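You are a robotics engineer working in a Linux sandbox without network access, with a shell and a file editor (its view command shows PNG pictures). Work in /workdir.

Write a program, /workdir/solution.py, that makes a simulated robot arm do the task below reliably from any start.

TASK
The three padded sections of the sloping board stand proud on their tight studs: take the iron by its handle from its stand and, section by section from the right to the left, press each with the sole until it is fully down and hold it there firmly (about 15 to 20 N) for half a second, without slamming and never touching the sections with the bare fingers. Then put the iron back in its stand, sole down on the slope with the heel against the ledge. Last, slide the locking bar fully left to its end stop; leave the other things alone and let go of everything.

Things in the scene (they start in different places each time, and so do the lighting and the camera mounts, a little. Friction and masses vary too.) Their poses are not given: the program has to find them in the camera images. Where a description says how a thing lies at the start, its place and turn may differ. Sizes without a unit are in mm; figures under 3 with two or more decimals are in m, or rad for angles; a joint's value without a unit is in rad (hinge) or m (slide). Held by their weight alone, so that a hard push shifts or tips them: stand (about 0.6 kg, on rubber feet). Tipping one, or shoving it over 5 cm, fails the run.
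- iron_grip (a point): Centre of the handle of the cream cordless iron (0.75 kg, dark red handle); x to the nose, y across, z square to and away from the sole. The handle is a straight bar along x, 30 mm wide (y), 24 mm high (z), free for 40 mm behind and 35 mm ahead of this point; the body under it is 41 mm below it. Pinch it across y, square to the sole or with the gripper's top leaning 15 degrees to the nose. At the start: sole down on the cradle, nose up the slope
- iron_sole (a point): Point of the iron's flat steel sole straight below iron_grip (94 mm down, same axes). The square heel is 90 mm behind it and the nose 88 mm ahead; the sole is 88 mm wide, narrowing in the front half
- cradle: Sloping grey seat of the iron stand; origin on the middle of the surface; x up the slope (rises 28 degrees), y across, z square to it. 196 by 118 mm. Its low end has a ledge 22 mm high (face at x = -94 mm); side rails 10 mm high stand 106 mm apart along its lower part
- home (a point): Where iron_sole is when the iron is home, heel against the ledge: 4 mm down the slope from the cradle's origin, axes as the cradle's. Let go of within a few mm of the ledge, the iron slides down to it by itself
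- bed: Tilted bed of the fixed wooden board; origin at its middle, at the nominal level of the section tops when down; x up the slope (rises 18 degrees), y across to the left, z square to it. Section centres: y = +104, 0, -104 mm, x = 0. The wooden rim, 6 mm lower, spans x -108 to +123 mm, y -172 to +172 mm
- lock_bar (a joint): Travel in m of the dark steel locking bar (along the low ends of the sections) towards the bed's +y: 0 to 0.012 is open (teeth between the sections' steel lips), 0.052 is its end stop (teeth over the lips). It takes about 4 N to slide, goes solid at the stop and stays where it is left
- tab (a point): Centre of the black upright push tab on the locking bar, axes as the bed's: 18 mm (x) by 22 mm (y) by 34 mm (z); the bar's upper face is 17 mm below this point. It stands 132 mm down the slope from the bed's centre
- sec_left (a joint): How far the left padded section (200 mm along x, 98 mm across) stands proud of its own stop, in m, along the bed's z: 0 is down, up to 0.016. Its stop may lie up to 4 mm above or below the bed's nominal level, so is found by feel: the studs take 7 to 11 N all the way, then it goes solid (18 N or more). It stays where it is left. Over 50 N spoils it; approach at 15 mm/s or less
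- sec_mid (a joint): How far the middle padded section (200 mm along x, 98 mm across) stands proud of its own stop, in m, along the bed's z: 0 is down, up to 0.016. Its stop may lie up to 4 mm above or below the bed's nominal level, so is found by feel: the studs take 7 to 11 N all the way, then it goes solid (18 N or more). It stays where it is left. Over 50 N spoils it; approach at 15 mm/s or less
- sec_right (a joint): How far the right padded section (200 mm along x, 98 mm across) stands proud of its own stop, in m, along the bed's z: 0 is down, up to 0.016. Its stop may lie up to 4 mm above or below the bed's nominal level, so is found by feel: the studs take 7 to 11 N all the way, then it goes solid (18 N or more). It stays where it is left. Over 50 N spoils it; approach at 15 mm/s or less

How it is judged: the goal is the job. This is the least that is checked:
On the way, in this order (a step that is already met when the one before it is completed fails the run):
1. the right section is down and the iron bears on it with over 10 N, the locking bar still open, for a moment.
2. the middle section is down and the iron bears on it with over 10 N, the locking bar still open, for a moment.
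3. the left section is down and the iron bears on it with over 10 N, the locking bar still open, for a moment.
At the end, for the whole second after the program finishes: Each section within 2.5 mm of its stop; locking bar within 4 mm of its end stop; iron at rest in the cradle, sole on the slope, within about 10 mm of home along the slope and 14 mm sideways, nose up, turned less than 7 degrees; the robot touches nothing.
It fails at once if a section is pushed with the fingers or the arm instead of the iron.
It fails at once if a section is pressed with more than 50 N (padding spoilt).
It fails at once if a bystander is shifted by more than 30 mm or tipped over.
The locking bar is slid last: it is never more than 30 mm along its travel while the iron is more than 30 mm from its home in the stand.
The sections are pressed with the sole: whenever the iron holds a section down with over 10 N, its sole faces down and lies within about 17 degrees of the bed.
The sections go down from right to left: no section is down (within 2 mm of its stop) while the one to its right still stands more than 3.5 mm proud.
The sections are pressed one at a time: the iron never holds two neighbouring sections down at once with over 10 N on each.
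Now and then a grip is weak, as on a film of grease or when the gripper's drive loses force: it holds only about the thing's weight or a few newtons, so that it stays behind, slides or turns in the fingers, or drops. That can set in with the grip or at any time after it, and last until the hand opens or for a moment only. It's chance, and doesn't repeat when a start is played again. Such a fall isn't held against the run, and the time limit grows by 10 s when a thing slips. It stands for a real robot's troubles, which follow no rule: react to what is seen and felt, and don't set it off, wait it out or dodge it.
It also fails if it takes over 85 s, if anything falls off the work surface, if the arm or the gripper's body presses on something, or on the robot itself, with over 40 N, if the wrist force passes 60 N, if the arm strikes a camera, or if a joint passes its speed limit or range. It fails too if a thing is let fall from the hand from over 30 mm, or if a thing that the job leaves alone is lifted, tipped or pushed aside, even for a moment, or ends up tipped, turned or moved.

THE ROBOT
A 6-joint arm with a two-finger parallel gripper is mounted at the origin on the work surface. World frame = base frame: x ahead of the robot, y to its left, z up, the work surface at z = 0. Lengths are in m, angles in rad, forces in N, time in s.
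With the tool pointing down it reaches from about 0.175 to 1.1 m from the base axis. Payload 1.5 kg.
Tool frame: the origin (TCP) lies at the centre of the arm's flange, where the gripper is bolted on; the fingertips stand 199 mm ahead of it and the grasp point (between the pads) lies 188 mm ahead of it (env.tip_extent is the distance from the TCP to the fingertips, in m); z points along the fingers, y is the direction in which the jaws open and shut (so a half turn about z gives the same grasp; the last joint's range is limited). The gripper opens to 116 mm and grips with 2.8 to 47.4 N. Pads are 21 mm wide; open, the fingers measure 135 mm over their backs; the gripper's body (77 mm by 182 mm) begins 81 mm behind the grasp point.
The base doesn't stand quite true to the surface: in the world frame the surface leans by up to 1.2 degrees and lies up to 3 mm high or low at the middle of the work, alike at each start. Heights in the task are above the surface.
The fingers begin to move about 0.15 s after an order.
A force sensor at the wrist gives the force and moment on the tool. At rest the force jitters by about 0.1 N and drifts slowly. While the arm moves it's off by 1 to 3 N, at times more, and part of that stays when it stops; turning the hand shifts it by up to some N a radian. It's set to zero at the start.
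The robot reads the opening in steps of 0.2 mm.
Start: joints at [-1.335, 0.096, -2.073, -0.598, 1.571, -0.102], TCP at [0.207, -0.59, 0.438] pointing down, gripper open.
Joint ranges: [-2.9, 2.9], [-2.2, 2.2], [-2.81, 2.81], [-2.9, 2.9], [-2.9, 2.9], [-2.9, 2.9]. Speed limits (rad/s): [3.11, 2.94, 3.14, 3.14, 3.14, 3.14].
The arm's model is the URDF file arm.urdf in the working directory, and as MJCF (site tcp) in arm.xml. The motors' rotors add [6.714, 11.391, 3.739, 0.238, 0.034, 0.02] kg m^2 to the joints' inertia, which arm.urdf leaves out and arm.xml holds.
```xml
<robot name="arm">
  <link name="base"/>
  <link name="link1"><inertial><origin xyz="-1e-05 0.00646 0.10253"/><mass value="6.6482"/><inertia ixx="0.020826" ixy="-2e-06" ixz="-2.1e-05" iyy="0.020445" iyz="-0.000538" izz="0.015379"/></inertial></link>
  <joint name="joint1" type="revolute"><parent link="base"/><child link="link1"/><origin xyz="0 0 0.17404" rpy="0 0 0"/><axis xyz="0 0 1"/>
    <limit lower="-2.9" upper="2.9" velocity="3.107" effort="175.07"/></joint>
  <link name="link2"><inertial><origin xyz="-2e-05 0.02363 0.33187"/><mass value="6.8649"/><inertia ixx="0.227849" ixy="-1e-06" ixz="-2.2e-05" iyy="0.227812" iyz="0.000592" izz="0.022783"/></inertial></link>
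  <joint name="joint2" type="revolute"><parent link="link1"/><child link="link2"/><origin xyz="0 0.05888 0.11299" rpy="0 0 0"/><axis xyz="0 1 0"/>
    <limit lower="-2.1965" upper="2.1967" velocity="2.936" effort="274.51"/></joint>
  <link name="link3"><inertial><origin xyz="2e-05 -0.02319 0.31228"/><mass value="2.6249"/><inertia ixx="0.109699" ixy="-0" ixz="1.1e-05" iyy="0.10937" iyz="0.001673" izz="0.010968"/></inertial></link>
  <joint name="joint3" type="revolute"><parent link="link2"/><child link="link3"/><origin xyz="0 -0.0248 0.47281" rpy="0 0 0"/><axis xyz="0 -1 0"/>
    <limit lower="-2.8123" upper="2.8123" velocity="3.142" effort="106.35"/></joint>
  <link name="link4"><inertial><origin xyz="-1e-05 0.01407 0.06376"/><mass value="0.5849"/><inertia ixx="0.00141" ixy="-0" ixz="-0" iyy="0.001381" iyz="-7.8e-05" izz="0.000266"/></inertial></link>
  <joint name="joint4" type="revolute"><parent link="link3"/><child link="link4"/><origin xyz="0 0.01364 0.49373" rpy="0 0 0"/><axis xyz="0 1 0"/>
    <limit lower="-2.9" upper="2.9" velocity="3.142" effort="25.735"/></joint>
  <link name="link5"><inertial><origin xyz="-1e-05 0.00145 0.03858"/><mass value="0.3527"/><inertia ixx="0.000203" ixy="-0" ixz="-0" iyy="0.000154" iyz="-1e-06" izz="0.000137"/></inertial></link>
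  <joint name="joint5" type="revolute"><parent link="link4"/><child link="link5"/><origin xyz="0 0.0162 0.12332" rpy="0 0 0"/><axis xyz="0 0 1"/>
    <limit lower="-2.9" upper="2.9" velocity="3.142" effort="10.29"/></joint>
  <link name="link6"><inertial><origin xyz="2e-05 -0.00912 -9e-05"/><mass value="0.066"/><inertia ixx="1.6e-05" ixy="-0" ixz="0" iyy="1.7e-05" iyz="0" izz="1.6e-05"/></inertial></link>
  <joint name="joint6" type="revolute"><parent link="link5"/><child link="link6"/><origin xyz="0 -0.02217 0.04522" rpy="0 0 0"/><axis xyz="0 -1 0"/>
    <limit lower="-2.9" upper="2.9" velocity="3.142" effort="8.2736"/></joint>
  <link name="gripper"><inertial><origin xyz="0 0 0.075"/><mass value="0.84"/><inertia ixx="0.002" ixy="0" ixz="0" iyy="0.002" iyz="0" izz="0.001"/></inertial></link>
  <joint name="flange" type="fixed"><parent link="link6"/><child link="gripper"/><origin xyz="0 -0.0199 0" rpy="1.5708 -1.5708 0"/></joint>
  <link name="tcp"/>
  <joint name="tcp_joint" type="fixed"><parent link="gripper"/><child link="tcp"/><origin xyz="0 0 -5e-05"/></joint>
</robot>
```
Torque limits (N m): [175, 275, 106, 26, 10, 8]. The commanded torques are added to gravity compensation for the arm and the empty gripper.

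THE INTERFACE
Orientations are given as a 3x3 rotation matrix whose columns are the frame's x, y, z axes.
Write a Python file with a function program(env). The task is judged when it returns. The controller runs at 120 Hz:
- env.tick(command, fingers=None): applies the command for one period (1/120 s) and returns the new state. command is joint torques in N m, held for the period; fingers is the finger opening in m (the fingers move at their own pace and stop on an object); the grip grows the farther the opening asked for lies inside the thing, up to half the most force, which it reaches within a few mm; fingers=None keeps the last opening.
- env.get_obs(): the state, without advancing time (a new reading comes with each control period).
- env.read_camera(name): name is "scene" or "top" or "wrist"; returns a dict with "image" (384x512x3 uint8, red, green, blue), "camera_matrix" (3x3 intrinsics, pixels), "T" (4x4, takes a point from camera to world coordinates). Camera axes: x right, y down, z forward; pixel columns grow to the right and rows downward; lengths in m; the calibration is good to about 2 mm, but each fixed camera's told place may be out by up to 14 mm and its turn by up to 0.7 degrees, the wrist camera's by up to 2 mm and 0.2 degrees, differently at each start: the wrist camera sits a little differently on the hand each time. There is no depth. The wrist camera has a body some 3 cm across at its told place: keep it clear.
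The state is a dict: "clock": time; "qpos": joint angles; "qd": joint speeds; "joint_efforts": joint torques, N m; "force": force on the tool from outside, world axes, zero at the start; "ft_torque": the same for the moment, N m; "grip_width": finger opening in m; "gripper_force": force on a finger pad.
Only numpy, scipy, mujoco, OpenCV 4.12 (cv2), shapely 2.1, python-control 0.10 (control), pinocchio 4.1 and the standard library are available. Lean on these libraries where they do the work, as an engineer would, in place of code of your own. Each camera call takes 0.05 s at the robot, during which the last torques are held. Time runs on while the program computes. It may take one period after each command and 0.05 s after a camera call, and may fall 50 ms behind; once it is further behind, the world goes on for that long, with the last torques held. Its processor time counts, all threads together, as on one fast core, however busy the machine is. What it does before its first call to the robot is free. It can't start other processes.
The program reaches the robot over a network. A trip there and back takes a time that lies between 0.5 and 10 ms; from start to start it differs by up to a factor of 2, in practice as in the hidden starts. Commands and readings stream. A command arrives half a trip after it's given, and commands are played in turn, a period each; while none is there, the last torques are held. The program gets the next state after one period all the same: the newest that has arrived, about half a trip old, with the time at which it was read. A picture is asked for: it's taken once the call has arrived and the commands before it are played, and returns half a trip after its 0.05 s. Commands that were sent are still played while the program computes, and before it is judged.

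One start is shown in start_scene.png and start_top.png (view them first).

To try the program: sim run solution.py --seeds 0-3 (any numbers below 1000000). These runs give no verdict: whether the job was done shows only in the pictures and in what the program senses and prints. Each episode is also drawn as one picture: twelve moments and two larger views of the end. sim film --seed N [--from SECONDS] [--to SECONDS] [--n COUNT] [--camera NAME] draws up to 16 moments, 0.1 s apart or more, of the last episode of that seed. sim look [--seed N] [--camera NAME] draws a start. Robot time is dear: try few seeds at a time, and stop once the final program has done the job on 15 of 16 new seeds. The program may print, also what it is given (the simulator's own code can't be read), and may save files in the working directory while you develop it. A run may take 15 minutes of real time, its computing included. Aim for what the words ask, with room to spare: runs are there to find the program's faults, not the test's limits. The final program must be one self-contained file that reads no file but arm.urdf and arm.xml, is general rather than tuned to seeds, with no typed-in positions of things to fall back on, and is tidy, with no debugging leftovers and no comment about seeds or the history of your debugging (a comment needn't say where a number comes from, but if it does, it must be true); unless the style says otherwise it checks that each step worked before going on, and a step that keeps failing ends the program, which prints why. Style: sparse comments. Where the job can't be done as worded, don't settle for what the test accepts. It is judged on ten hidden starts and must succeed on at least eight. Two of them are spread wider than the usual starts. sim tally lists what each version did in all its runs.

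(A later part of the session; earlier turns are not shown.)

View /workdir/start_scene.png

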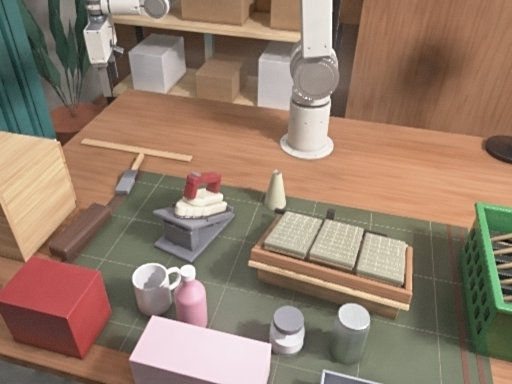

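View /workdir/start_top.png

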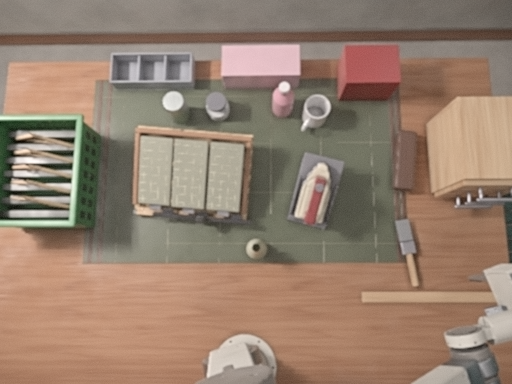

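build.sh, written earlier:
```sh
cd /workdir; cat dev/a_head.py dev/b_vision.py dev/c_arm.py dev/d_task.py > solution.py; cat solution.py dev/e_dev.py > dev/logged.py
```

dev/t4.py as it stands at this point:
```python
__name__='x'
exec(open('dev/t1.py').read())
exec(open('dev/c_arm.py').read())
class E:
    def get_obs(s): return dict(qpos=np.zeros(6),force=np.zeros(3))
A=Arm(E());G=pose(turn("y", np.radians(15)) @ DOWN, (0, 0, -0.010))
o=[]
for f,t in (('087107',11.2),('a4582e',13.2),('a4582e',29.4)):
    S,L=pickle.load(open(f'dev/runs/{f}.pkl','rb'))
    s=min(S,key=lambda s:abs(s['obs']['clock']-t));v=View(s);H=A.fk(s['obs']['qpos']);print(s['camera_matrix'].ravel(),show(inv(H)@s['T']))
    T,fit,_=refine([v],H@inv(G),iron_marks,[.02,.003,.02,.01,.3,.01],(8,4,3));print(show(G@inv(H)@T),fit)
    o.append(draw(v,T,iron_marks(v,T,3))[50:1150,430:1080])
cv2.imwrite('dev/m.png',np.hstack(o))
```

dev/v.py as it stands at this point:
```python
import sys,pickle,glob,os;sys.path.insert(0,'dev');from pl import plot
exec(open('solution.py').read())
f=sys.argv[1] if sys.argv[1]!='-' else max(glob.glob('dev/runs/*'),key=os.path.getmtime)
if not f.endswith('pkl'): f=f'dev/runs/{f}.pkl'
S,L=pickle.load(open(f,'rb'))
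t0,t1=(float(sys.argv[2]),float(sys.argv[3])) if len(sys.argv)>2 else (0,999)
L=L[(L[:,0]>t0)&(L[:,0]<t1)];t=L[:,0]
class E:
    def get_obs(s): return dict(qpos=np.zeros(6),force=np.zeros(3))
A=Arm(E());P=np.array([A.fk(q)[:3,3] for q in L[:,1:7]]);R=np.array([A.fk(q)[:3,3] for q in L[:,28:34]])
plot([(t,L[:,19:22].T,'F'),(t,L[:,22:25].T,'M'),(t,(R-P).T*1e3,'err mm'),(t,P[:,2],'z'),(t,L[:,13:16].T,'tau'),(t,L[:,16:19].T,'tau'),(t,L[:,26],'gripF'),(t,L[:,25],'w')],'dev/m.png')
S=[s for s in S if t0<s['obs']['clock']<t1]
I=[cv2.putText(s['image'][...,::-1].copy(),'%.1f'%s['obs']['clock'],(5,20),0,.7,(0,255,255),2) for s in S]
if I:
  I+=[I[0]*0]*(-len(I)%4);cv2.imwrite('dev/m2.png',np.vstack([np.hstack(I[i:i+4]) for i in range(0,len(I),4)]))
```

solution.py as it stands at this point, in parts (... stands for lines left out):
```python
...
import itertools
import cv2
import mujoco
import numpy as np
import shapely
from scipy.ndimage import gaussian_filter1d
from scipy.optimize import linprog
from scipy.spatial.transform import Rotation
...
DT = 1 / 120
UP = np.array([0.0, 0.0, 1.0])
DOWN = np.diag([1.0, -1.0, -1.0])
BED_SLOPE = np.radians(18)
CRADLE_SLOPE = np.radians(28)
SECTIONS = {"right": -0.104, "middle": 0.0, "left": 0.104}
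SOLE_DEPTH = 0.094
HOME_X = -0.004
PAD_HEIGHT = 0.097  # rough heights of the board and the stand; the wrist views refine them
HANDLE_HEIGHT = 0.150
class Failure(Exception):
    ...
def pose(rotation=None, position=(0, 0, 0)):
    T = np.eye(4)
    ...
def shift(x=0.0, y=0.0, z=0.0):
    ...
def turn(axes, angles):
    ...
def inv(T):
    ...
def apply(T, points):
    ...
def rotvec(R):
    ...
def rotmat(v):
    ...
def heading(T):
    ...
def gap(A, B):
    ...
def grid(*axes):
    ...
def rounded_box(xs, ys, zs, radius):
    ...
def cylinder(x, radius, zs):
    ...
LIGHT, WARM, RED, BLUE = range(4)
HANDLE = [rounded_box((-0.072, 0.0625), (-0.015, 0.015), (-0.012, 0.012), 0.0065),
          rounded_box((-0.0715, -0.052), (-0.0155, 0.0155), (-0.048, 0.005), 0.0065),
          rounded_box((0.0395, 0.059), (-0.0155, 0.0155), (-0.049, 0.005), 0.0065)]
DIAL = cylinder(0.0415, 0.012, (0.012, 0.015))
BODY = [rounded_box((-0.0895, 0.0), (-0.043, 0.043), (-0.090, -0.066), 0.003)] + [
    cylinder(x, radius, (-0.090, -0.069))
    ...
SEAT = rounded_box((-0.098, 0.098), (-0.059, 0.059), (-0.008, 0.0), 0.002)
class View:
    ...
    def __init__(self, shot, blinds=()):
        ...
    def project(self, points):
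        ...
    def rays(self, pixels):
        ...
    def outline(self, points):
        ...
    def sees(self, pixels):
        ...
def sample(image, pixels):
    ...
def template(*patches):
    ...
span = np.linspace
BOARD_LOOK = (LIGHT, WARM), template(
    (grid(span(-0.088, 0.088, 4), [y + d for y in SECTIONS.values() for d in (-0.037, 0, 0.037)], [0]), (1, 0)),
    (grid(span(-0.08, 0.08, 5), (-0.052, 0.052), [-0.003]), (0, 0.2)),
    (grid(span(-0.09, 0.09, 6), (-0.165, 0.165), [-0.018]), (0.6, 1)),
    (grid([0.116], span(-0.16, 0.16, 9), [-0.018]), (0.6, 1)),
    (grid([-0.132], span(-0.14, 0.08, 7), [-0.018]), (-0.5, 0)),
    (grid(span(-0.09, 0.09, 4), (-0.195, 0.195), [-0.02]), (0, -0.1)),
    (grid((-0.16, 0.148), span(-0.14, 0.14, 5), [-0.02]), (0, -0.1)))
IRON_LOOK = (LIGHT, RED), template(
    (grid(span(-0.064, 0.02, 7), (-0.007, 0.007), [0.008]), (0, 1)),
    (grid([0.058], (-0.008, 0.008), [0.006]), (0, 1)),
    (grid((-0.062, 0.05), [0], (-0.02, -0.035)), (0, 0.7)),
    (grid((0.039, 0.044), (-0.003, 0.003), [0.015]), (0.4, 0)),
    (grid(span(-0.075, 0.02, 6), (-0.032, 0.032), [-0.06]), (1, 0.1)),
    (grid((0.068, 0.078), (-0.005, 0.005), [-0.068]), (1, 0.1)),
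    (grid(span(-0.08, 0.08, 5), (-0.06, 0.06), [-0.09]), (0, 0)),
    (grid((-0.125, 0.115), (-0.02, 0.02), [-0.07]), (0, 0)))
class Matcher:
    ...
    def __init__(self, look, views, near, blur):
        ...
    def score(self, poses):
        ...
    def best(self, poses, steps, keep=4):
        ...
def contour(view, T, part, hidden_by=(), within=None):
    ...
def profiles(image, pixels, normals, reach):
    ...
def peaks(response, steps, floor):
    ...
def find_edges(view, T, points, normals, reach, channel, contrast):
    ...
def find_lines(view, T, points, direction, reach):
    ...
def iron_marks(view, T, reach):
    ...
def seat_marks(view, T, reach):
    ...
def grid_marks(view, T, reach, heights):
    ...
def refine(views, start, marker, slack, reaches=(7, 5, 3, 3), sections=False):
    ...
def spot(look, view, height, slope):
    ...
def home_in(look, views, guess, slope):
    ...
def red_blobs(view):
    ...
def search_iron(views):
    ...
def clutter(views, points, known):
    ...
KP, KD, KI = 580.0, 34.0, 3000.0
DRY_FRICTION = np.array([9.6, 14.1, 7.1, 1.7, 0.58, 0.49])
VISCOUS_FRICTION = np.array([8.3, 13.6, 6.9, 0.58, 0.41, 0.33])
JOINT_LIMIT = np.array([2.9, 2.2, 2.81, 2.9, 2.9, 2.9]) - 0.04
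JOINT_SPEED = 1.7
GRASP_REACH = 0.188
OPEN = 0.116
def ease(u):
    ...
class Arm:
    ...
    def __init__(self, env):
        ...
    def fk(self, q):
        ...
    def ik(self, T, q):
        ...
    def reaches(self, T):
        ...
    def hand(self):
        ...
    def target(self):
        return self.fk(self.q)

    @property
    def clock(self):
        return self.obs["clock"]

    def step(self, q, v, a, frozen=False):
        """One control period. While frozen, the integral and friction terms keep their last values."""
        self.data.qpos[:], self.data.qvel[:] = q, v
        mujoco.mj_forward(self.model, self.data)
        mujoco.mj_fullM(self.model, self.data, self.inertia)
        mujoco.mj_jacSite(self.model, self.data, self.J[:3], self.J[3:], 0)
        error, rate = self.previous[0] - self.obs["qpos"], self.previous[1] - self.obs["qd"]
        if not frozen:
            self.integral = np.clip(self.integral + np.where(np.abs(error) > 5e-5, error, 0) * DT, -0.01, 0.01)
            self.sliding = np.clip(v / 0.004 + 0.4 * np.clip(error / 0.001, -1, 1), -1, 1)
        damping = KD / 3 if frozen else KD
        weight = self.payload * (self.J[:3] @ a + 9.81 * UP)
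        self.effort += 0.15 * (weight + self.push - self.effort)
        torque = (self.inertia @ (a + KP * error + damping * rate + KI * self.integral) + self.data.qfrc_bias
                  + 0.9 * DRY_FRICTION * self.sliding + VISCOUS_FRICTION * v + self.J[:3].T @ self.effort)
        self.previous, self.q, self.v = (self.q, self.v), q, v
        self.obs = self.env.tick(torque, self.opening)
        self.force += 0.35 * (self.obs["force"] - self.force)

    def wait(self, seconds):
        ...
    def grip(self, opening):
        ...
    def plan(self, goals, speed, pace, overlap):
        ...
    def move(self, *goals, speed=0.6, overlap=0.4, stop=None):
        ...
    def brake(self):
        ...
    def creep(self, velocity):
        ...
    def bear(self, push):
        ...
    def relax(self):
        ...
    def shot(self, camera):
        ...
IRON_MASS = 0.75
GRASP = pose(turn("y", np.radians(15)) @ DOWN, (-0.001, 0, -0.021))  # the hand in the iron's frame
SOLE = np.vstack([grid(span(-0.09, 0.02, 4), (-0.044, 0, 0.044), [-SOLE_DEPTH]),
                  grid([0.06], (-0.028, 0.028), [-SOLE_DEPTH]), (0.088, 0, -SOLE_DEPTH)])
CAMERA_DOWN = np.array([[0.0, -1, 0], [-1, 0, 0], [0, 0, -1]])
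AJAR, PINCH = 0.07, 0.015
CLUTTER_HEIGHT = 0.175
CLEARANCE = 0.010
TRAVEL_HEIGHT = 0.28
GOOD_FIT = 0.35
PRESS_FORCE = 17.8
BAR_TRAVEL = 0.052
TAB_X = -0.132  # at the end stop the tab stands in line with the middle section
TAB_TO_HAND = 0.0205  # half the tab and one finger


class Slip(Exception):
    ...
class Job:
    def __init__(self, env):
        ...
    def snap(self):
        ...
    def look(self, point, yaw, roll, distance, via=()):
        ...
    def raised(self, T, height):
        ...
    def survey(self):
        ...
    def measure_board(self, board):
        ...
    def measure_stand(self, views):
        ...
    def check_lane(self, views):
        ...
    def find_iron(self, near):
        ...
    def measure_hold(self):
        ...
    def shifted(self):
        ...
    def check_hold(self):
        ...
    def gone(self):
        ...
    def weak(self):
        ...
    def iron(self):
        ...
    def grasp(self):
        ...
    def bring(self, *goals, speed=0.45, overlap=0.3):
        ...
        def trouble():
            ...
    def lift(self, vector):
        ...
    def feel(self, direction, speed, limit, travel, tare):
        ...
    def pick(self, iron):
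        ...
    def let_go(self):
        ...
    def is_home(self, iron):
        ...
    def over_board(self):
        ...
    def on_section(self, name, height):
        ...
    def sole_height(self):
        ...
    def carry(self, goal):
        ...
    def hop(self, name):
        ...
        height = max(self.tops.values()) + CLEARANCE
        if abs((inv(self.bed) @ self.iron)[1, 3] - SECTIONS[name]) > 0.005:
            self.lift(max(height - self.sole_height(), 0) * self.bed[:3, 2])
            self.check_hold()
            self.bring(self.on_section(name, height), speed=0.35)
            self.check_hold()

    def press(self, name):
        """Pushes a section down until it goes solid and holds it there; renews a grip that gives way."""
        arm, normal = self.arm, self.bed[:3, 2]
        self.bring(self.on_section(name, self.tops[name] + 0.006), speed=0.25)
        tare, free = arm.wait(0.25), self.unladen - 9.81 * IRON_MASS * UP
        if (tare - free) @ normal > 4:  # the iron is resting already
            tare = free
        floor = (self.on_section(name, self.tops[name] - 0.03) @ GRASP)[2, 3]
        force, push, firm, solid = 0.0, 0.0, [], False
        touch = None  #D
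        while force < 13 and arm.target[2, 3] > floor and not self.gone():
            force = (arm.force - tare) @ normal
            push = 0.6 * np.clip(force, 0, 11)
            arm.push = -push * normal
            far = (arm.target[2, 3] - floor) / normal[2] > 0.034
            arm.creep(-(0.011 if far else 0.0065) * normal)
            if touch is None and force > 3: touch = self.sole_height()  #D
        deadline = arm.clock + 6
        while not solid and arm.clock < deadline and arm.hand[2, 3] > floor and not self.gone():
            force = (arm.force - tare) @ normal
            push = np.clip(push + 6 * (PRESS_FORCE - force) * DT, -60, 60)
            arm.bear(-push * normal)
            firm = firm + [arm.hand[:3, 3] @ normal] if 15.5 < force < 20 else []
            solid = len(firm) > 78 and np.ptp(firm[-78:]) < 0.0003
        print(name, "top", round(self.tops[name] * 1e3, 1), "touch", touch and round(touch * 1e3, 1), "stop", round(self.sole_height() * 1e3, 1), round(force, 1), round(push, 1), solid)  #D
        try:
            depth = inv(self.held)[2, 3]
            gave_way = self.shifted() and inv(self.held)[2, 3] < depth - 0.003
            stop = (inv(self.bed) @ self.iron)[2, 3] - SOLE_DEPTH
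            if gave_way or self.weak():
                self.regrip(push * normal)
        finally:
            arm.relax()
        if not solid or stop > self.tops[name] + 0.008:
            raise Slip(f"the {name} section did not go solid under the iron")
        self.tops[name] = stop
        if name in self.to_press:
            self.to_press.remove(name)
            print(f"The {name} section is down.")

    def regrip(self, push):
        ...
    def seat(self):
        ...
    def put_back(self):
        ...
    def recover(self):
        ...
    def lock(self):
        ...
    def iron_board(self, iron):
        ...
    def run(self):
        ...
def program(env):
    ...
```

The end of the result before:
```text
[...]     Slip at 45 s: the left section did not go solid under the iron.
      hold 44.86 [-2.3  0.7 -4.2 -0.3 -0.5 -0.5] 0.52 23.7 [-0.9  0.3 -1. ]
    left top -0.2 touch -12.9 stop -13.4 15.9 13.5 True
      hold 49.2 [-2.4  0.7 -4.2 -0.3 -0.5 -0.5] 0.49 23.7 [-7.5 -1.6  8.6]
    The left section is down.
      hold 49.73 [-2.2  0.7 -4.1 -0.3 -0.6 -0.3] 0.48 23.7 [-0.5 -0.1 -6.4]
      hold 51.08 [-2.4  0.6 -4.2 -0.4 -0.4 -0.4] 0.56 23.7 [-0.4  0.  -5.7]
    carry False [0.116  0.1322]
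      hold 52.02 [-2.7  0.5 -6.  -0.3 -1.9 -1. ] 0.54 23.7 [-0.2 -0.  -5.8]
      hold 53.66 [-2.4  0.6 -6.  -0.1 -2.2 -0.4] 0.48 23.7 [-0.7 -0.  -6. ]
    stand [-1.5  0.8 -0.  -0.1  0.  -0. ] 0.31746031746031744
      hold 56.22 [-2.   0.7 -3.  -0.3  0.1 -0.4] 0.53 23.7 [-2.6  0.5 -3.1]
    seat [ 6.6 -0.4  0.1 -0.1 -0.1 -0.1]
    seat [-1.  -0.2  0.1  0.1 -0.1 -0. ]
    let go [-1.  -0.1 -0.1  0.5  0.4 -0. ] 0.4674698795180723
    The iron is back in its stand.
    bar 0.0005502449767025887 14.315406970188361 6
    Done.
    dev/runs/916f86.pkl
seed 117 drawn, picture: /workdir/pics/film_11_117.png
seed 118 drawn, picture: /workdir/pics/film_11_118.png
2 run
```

```bash
cd /workdir; export OMP_NUM_THREADS=1; python dev/v.py 813d3e 20 34; cp dev/m.png dev/m3.png; python dev/v.py 916f86 13 45
```

View /workdir/dev/m.png

View /workdir/dev/m3.png

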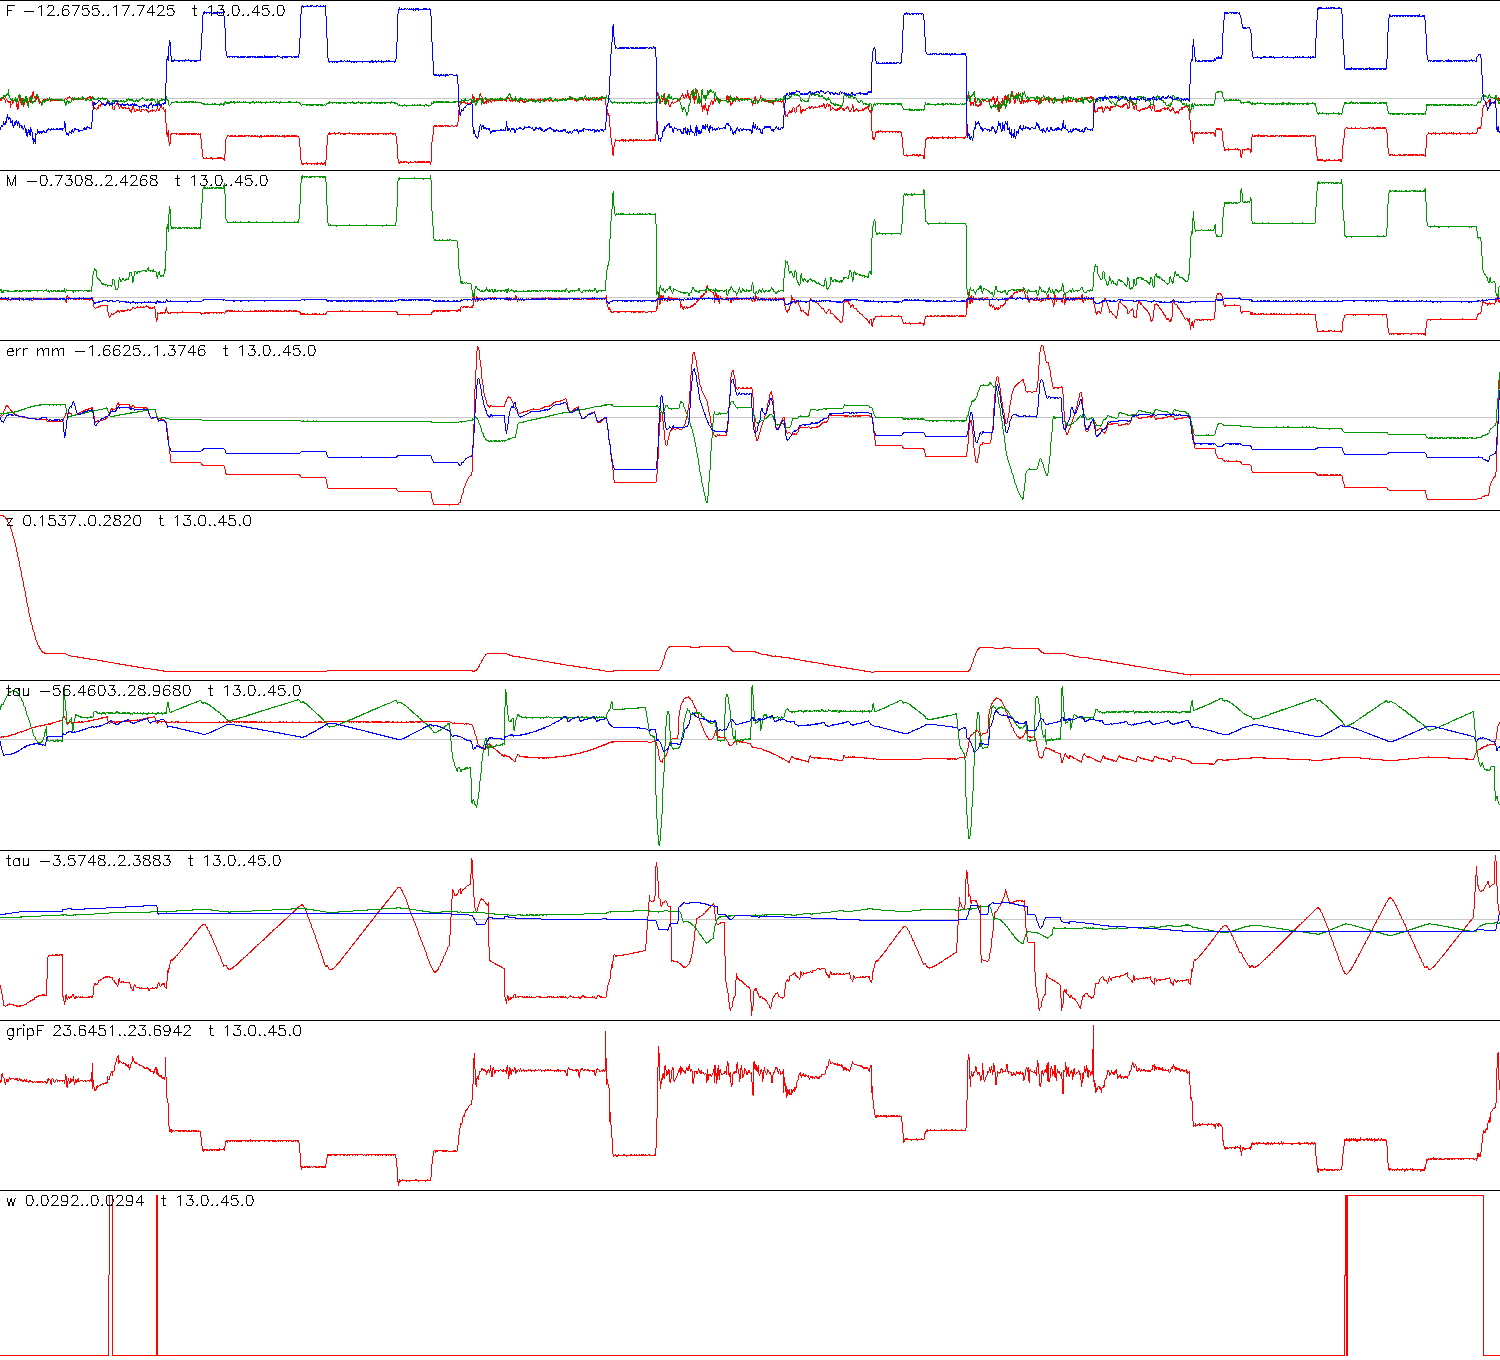

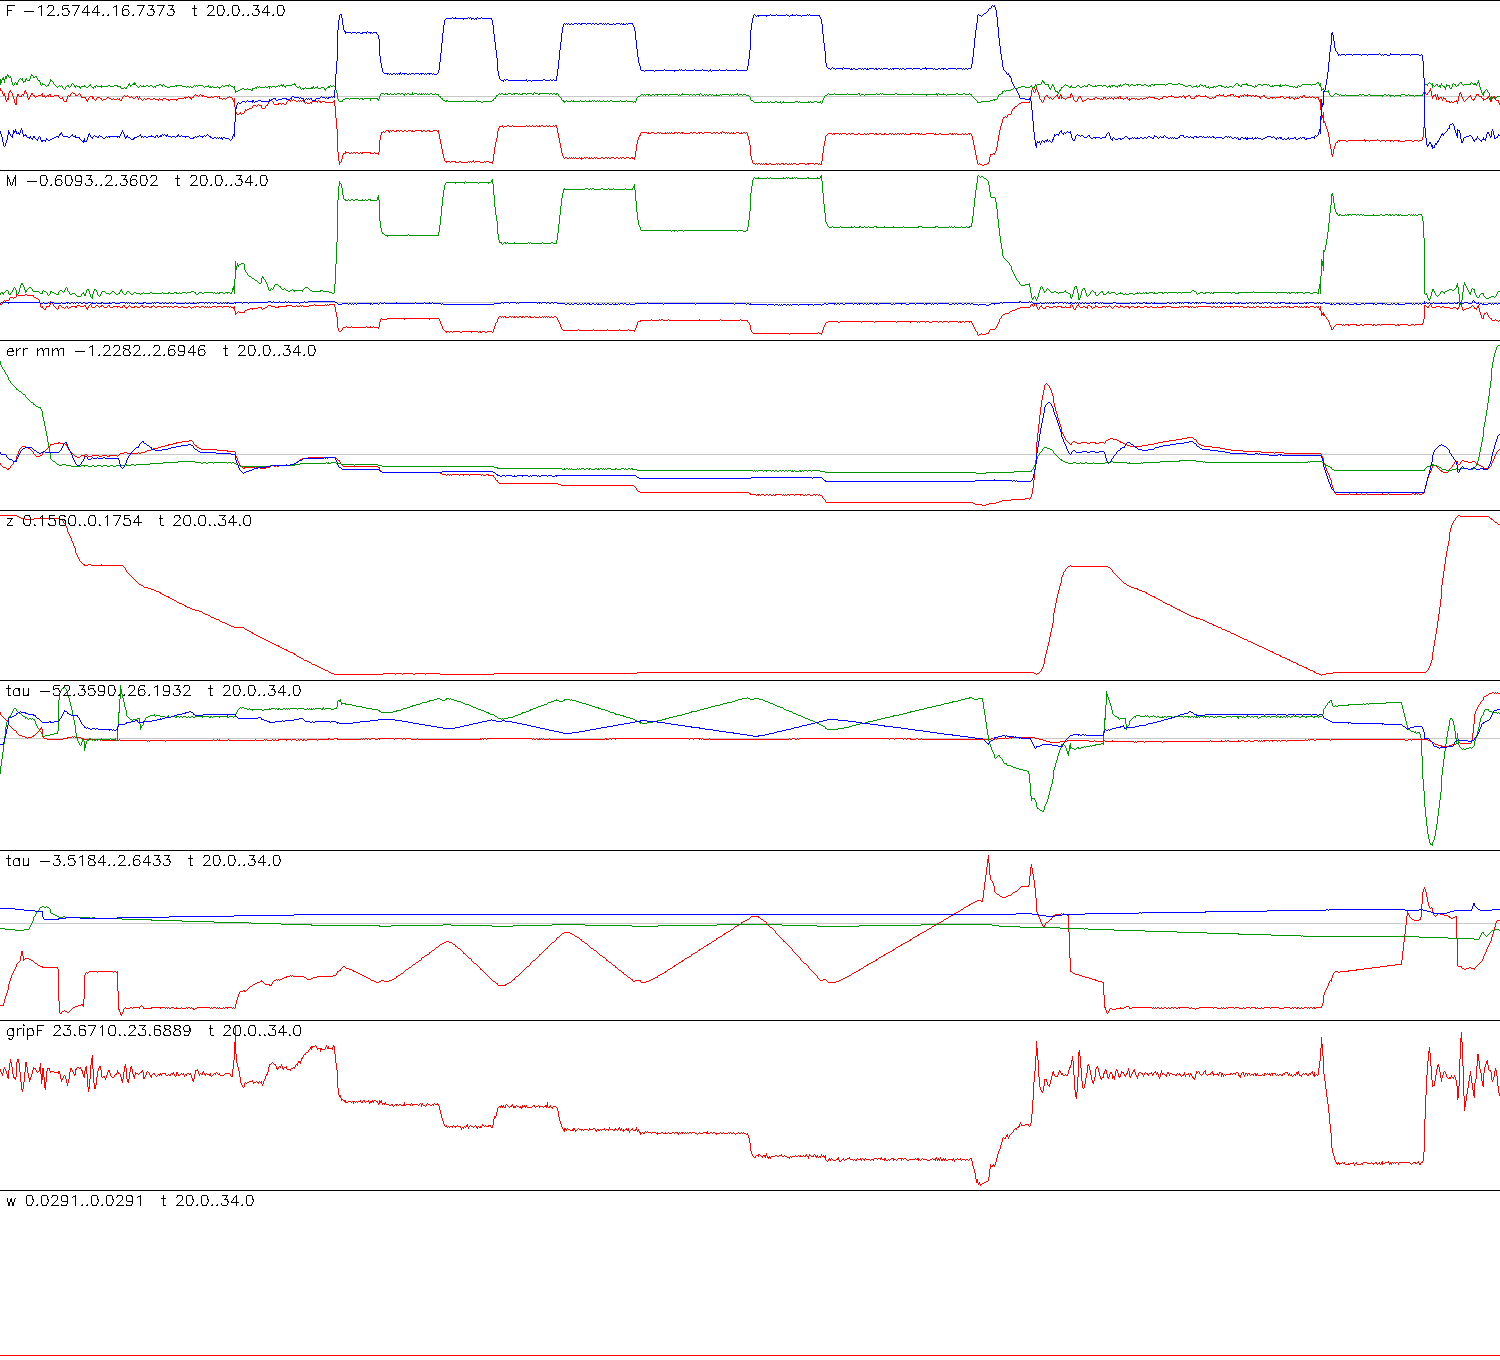

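```bash
cd /workdir; export OMP_NUM_THREADS=1; python - <<'E'
s=open('dev/c_arm.py').read()
i=s.index("    def bear(");j=s.index("    def relax")
s=s[:i]+'''    def bear(self, extra):
        """One period of bearing on something. Only the wrist adds the extra force: the big joints move in jerks."""
        self.step(self.q, np.zeros(6), np.zeros(6), wrist_force=extra)

'''+s[j:]
s=s.replace("def step(self, q, v, a, frozen=False):","def step(self, q, v, a, wrist_force=None):")
s=s.replace("While frozen, the integral","With a wrist force, the integral")
s=s.replace("        if not frozen:\n","        if wrist_force is None:\n").replace("KD / 3 if frozen else KD","KD if wrist_force is None else KD / 3")
s=s.replace("        self.previous, self.q, self.v = (self","        if wrist_force is not None:\n            torque[3:] += self.J[:3, 3:].T @ wrist_force\n        self.previous, self.q, self.v = (self")
open('dev/c_arm.py','w').write(s)
s=open('dev/d_task.py').read()
def between(a,b,new):
    global s
    i=s.index(a);j=s.index(b,i);s=s[:i]+new+s[j:]
between("    def press(","    def seat(",'''    def push_down(self, tare, depth):
        """Pushes along the bed's normal until things go solid, and holds the force. Returns whether they did."""
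        arm, normal = self.arm, self.bed[:3, 2]
        start = arm.target[:3, 3] @ normal
        for limit in (13, 15, 16.5, 16.5):
            force = 0.0
            while force < limit:
                travel = start - arm.target[:3, 3] @ normal
                if travel > depth or self.gone():
                    return False
                force = (arm.force - tare) @ normal
                arm.push = -0.6 * np.clip(force, 0, 11) * normal
                arm.creep(-(0.011 if travel < 0.003 else 0.0065) * normal)
            trim, levels, level = 0.0, [], arm.hand[:3, 3] @ normal
            for _ in range(round(3 / DT)):
                force = (arm.force - tare) @ normal
                if abs(force - PRESS_FORCE) > 1.6:
                    trim = np.clip(trim + 6 * (PRESS_FORCE - force) * DT, -35, 35)
                arm.bear(-trim * normal)
                levels = levels + [arm.hand[:3, 3] @ normal] if abs(force - PRESS_FORCE) < 2.4 else []
                if len(levels) > HOLD_TICKS and np.ptp(levels[-HOLD_TICKS:]) < 0.0003:
                    print("   held", round(force, 1), round(trim, 1), limit, _)  #D
                    return True
                if arm.hand[:3, 3] @ normal < level - 0.0008:
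                    break
            else:
                return False
        return False

    def press(self, name):
        """Presses a section down, and renews the grip if it gives way."""
        arm, normal = self.arm, self.bed[:3, 2]
        self.bring(self.on_section(name, self.tops[name] + 0.006), speed=0.25)
        tare, hanging = arm.wait(0.25), self.unladen - 9.81 * IRON_MASS * UP
        resting = (tare - hanging) @ normal > 4
        solid = self.push_down(hanging if resting else tare, 0.036 + max(self.grasp[2, 3] - GRASP[2, 3], 0))
        depth = inv(self.held)[2, 3]
        try:
            gave_way = self.shifted() and inv(self.held)[2, 3] < depth - 0.003
            stop = (inv(self.bed) @ self.iron)[2, 3] - SOLE_DEPTH
            print(name, "top", round(self.tops[name] * 1e3, 1), "stop", round(stop * 1e3, 1), solid, resting)  #D
            if gave_way or self.weak():
                self.regrip()
        finally:
            arm.relax()
        if not solid or stop > self.tops[name] + 0.008:
            raise Slip(f"the {name} section did not go solid under the iron")
        self.tops[name] = stop
        if name in self.to_press:
            self.to_press.remove(name)
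            print(f"The {name} section is down.")

    def regrip(self):
        """Opens and shuts the fingers while their tips pin the iron, which would slide off the board if let go."""
        print("The grip has given way; gripping afresh.")
        for opening, seconds in ((0.046, 0.16), (PINCH, 0.5)):
            self.arm.opening = opening
            for _ in range(round(seconds / DT)):
                self.arm.bear(np.zeros(3))
        self.shifted()

''')
s=s.replace("PRESS_FORCE = 17.8","PRESS_FORCE = 17.6\nHOLD_TICKS = round(0.65 / DT)")
open('dev/d_task.py','w').write(s)
E
sh dev/build.sh; cat > dev/t6.py <<'E'
# replay survey offline
import sys,pickle,glob
exec(open('solution.py').read())
np.set_printoptions(precision=3,suppress=True,linewidth=150)
def show(T): return np.r_[T[:3,3]*1e3,Rotation.from_matrix(T[:3,:3]).as_euler('ZYX',degrees=True)].round(1)
_cl=clutter;out=[]
def clutter(views,points,known):
    n=_cl(views,points,known);global last;last=(views,points,n);return n
for f in (sys.argv[1:] or sorted(glob.glob('dev/runs/*'))):
    S,L=pickle.load(open(f,'rb'));it=iter(S)
    class E:
        tip_extent=.1993;o=S[0]['obs']
        def get_obs(s): return s.o
        def read_camera(s,n): c=next(it);s.o=c['obs'];return c
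    Arm.move=Arm.wait=lambda *a,**k:None
    J=Job(E());print(f);J.survey()
    views,P,n=last;ims=[]
    for v in views[:]:
        im=v.rgb[...,::-1].astype(np.uint8).copy()
        low=P[P[:,2]<.061]
        for u in v.project(low).astype(int): cv2.circle(im,tuple(u),0,(255,255,0))
        for u in v.project(P[n]).astype(int): cv2.circle(im,tuple(u),1,(0,0,255))
        ims.append(cv2.putText(im,f'{f[9:]} {n.sum()}',(5,20),0,.7,(0,255,255),2))
    out.append(np.hstack(ims[-4:]))
cv2.imwrite('dev/m.png',np.vstack(out))
E
python dev/t6.py dev/runs/{087107,214385013,214385014,813d3e,916f86}.pkl | grep lane
```

View /workdir/dev/m.png

```text
lane 9163 15 (array([ 0.438, -0.293,  0.074]), array([ 0.655, -0.083,  0.172]))
lane 13396 74 (array([ 0.394, -0.266,  0.095]), array([0.583, 0.   , 0.172]))
lane 9452 76 (array([ 0.49 , -0.261,  0.06 ]), array([ 0.707, -0.079,  0.172]))
lane 23018 715 (array([ 0.361, -0.353,  0.067]), array([0.697, 0.025, 0.172]))
lane 19975 1116 (array([ 0.43 , -0.272,  0.06 ]), array([0.682, 0.036, 0.172]))
```

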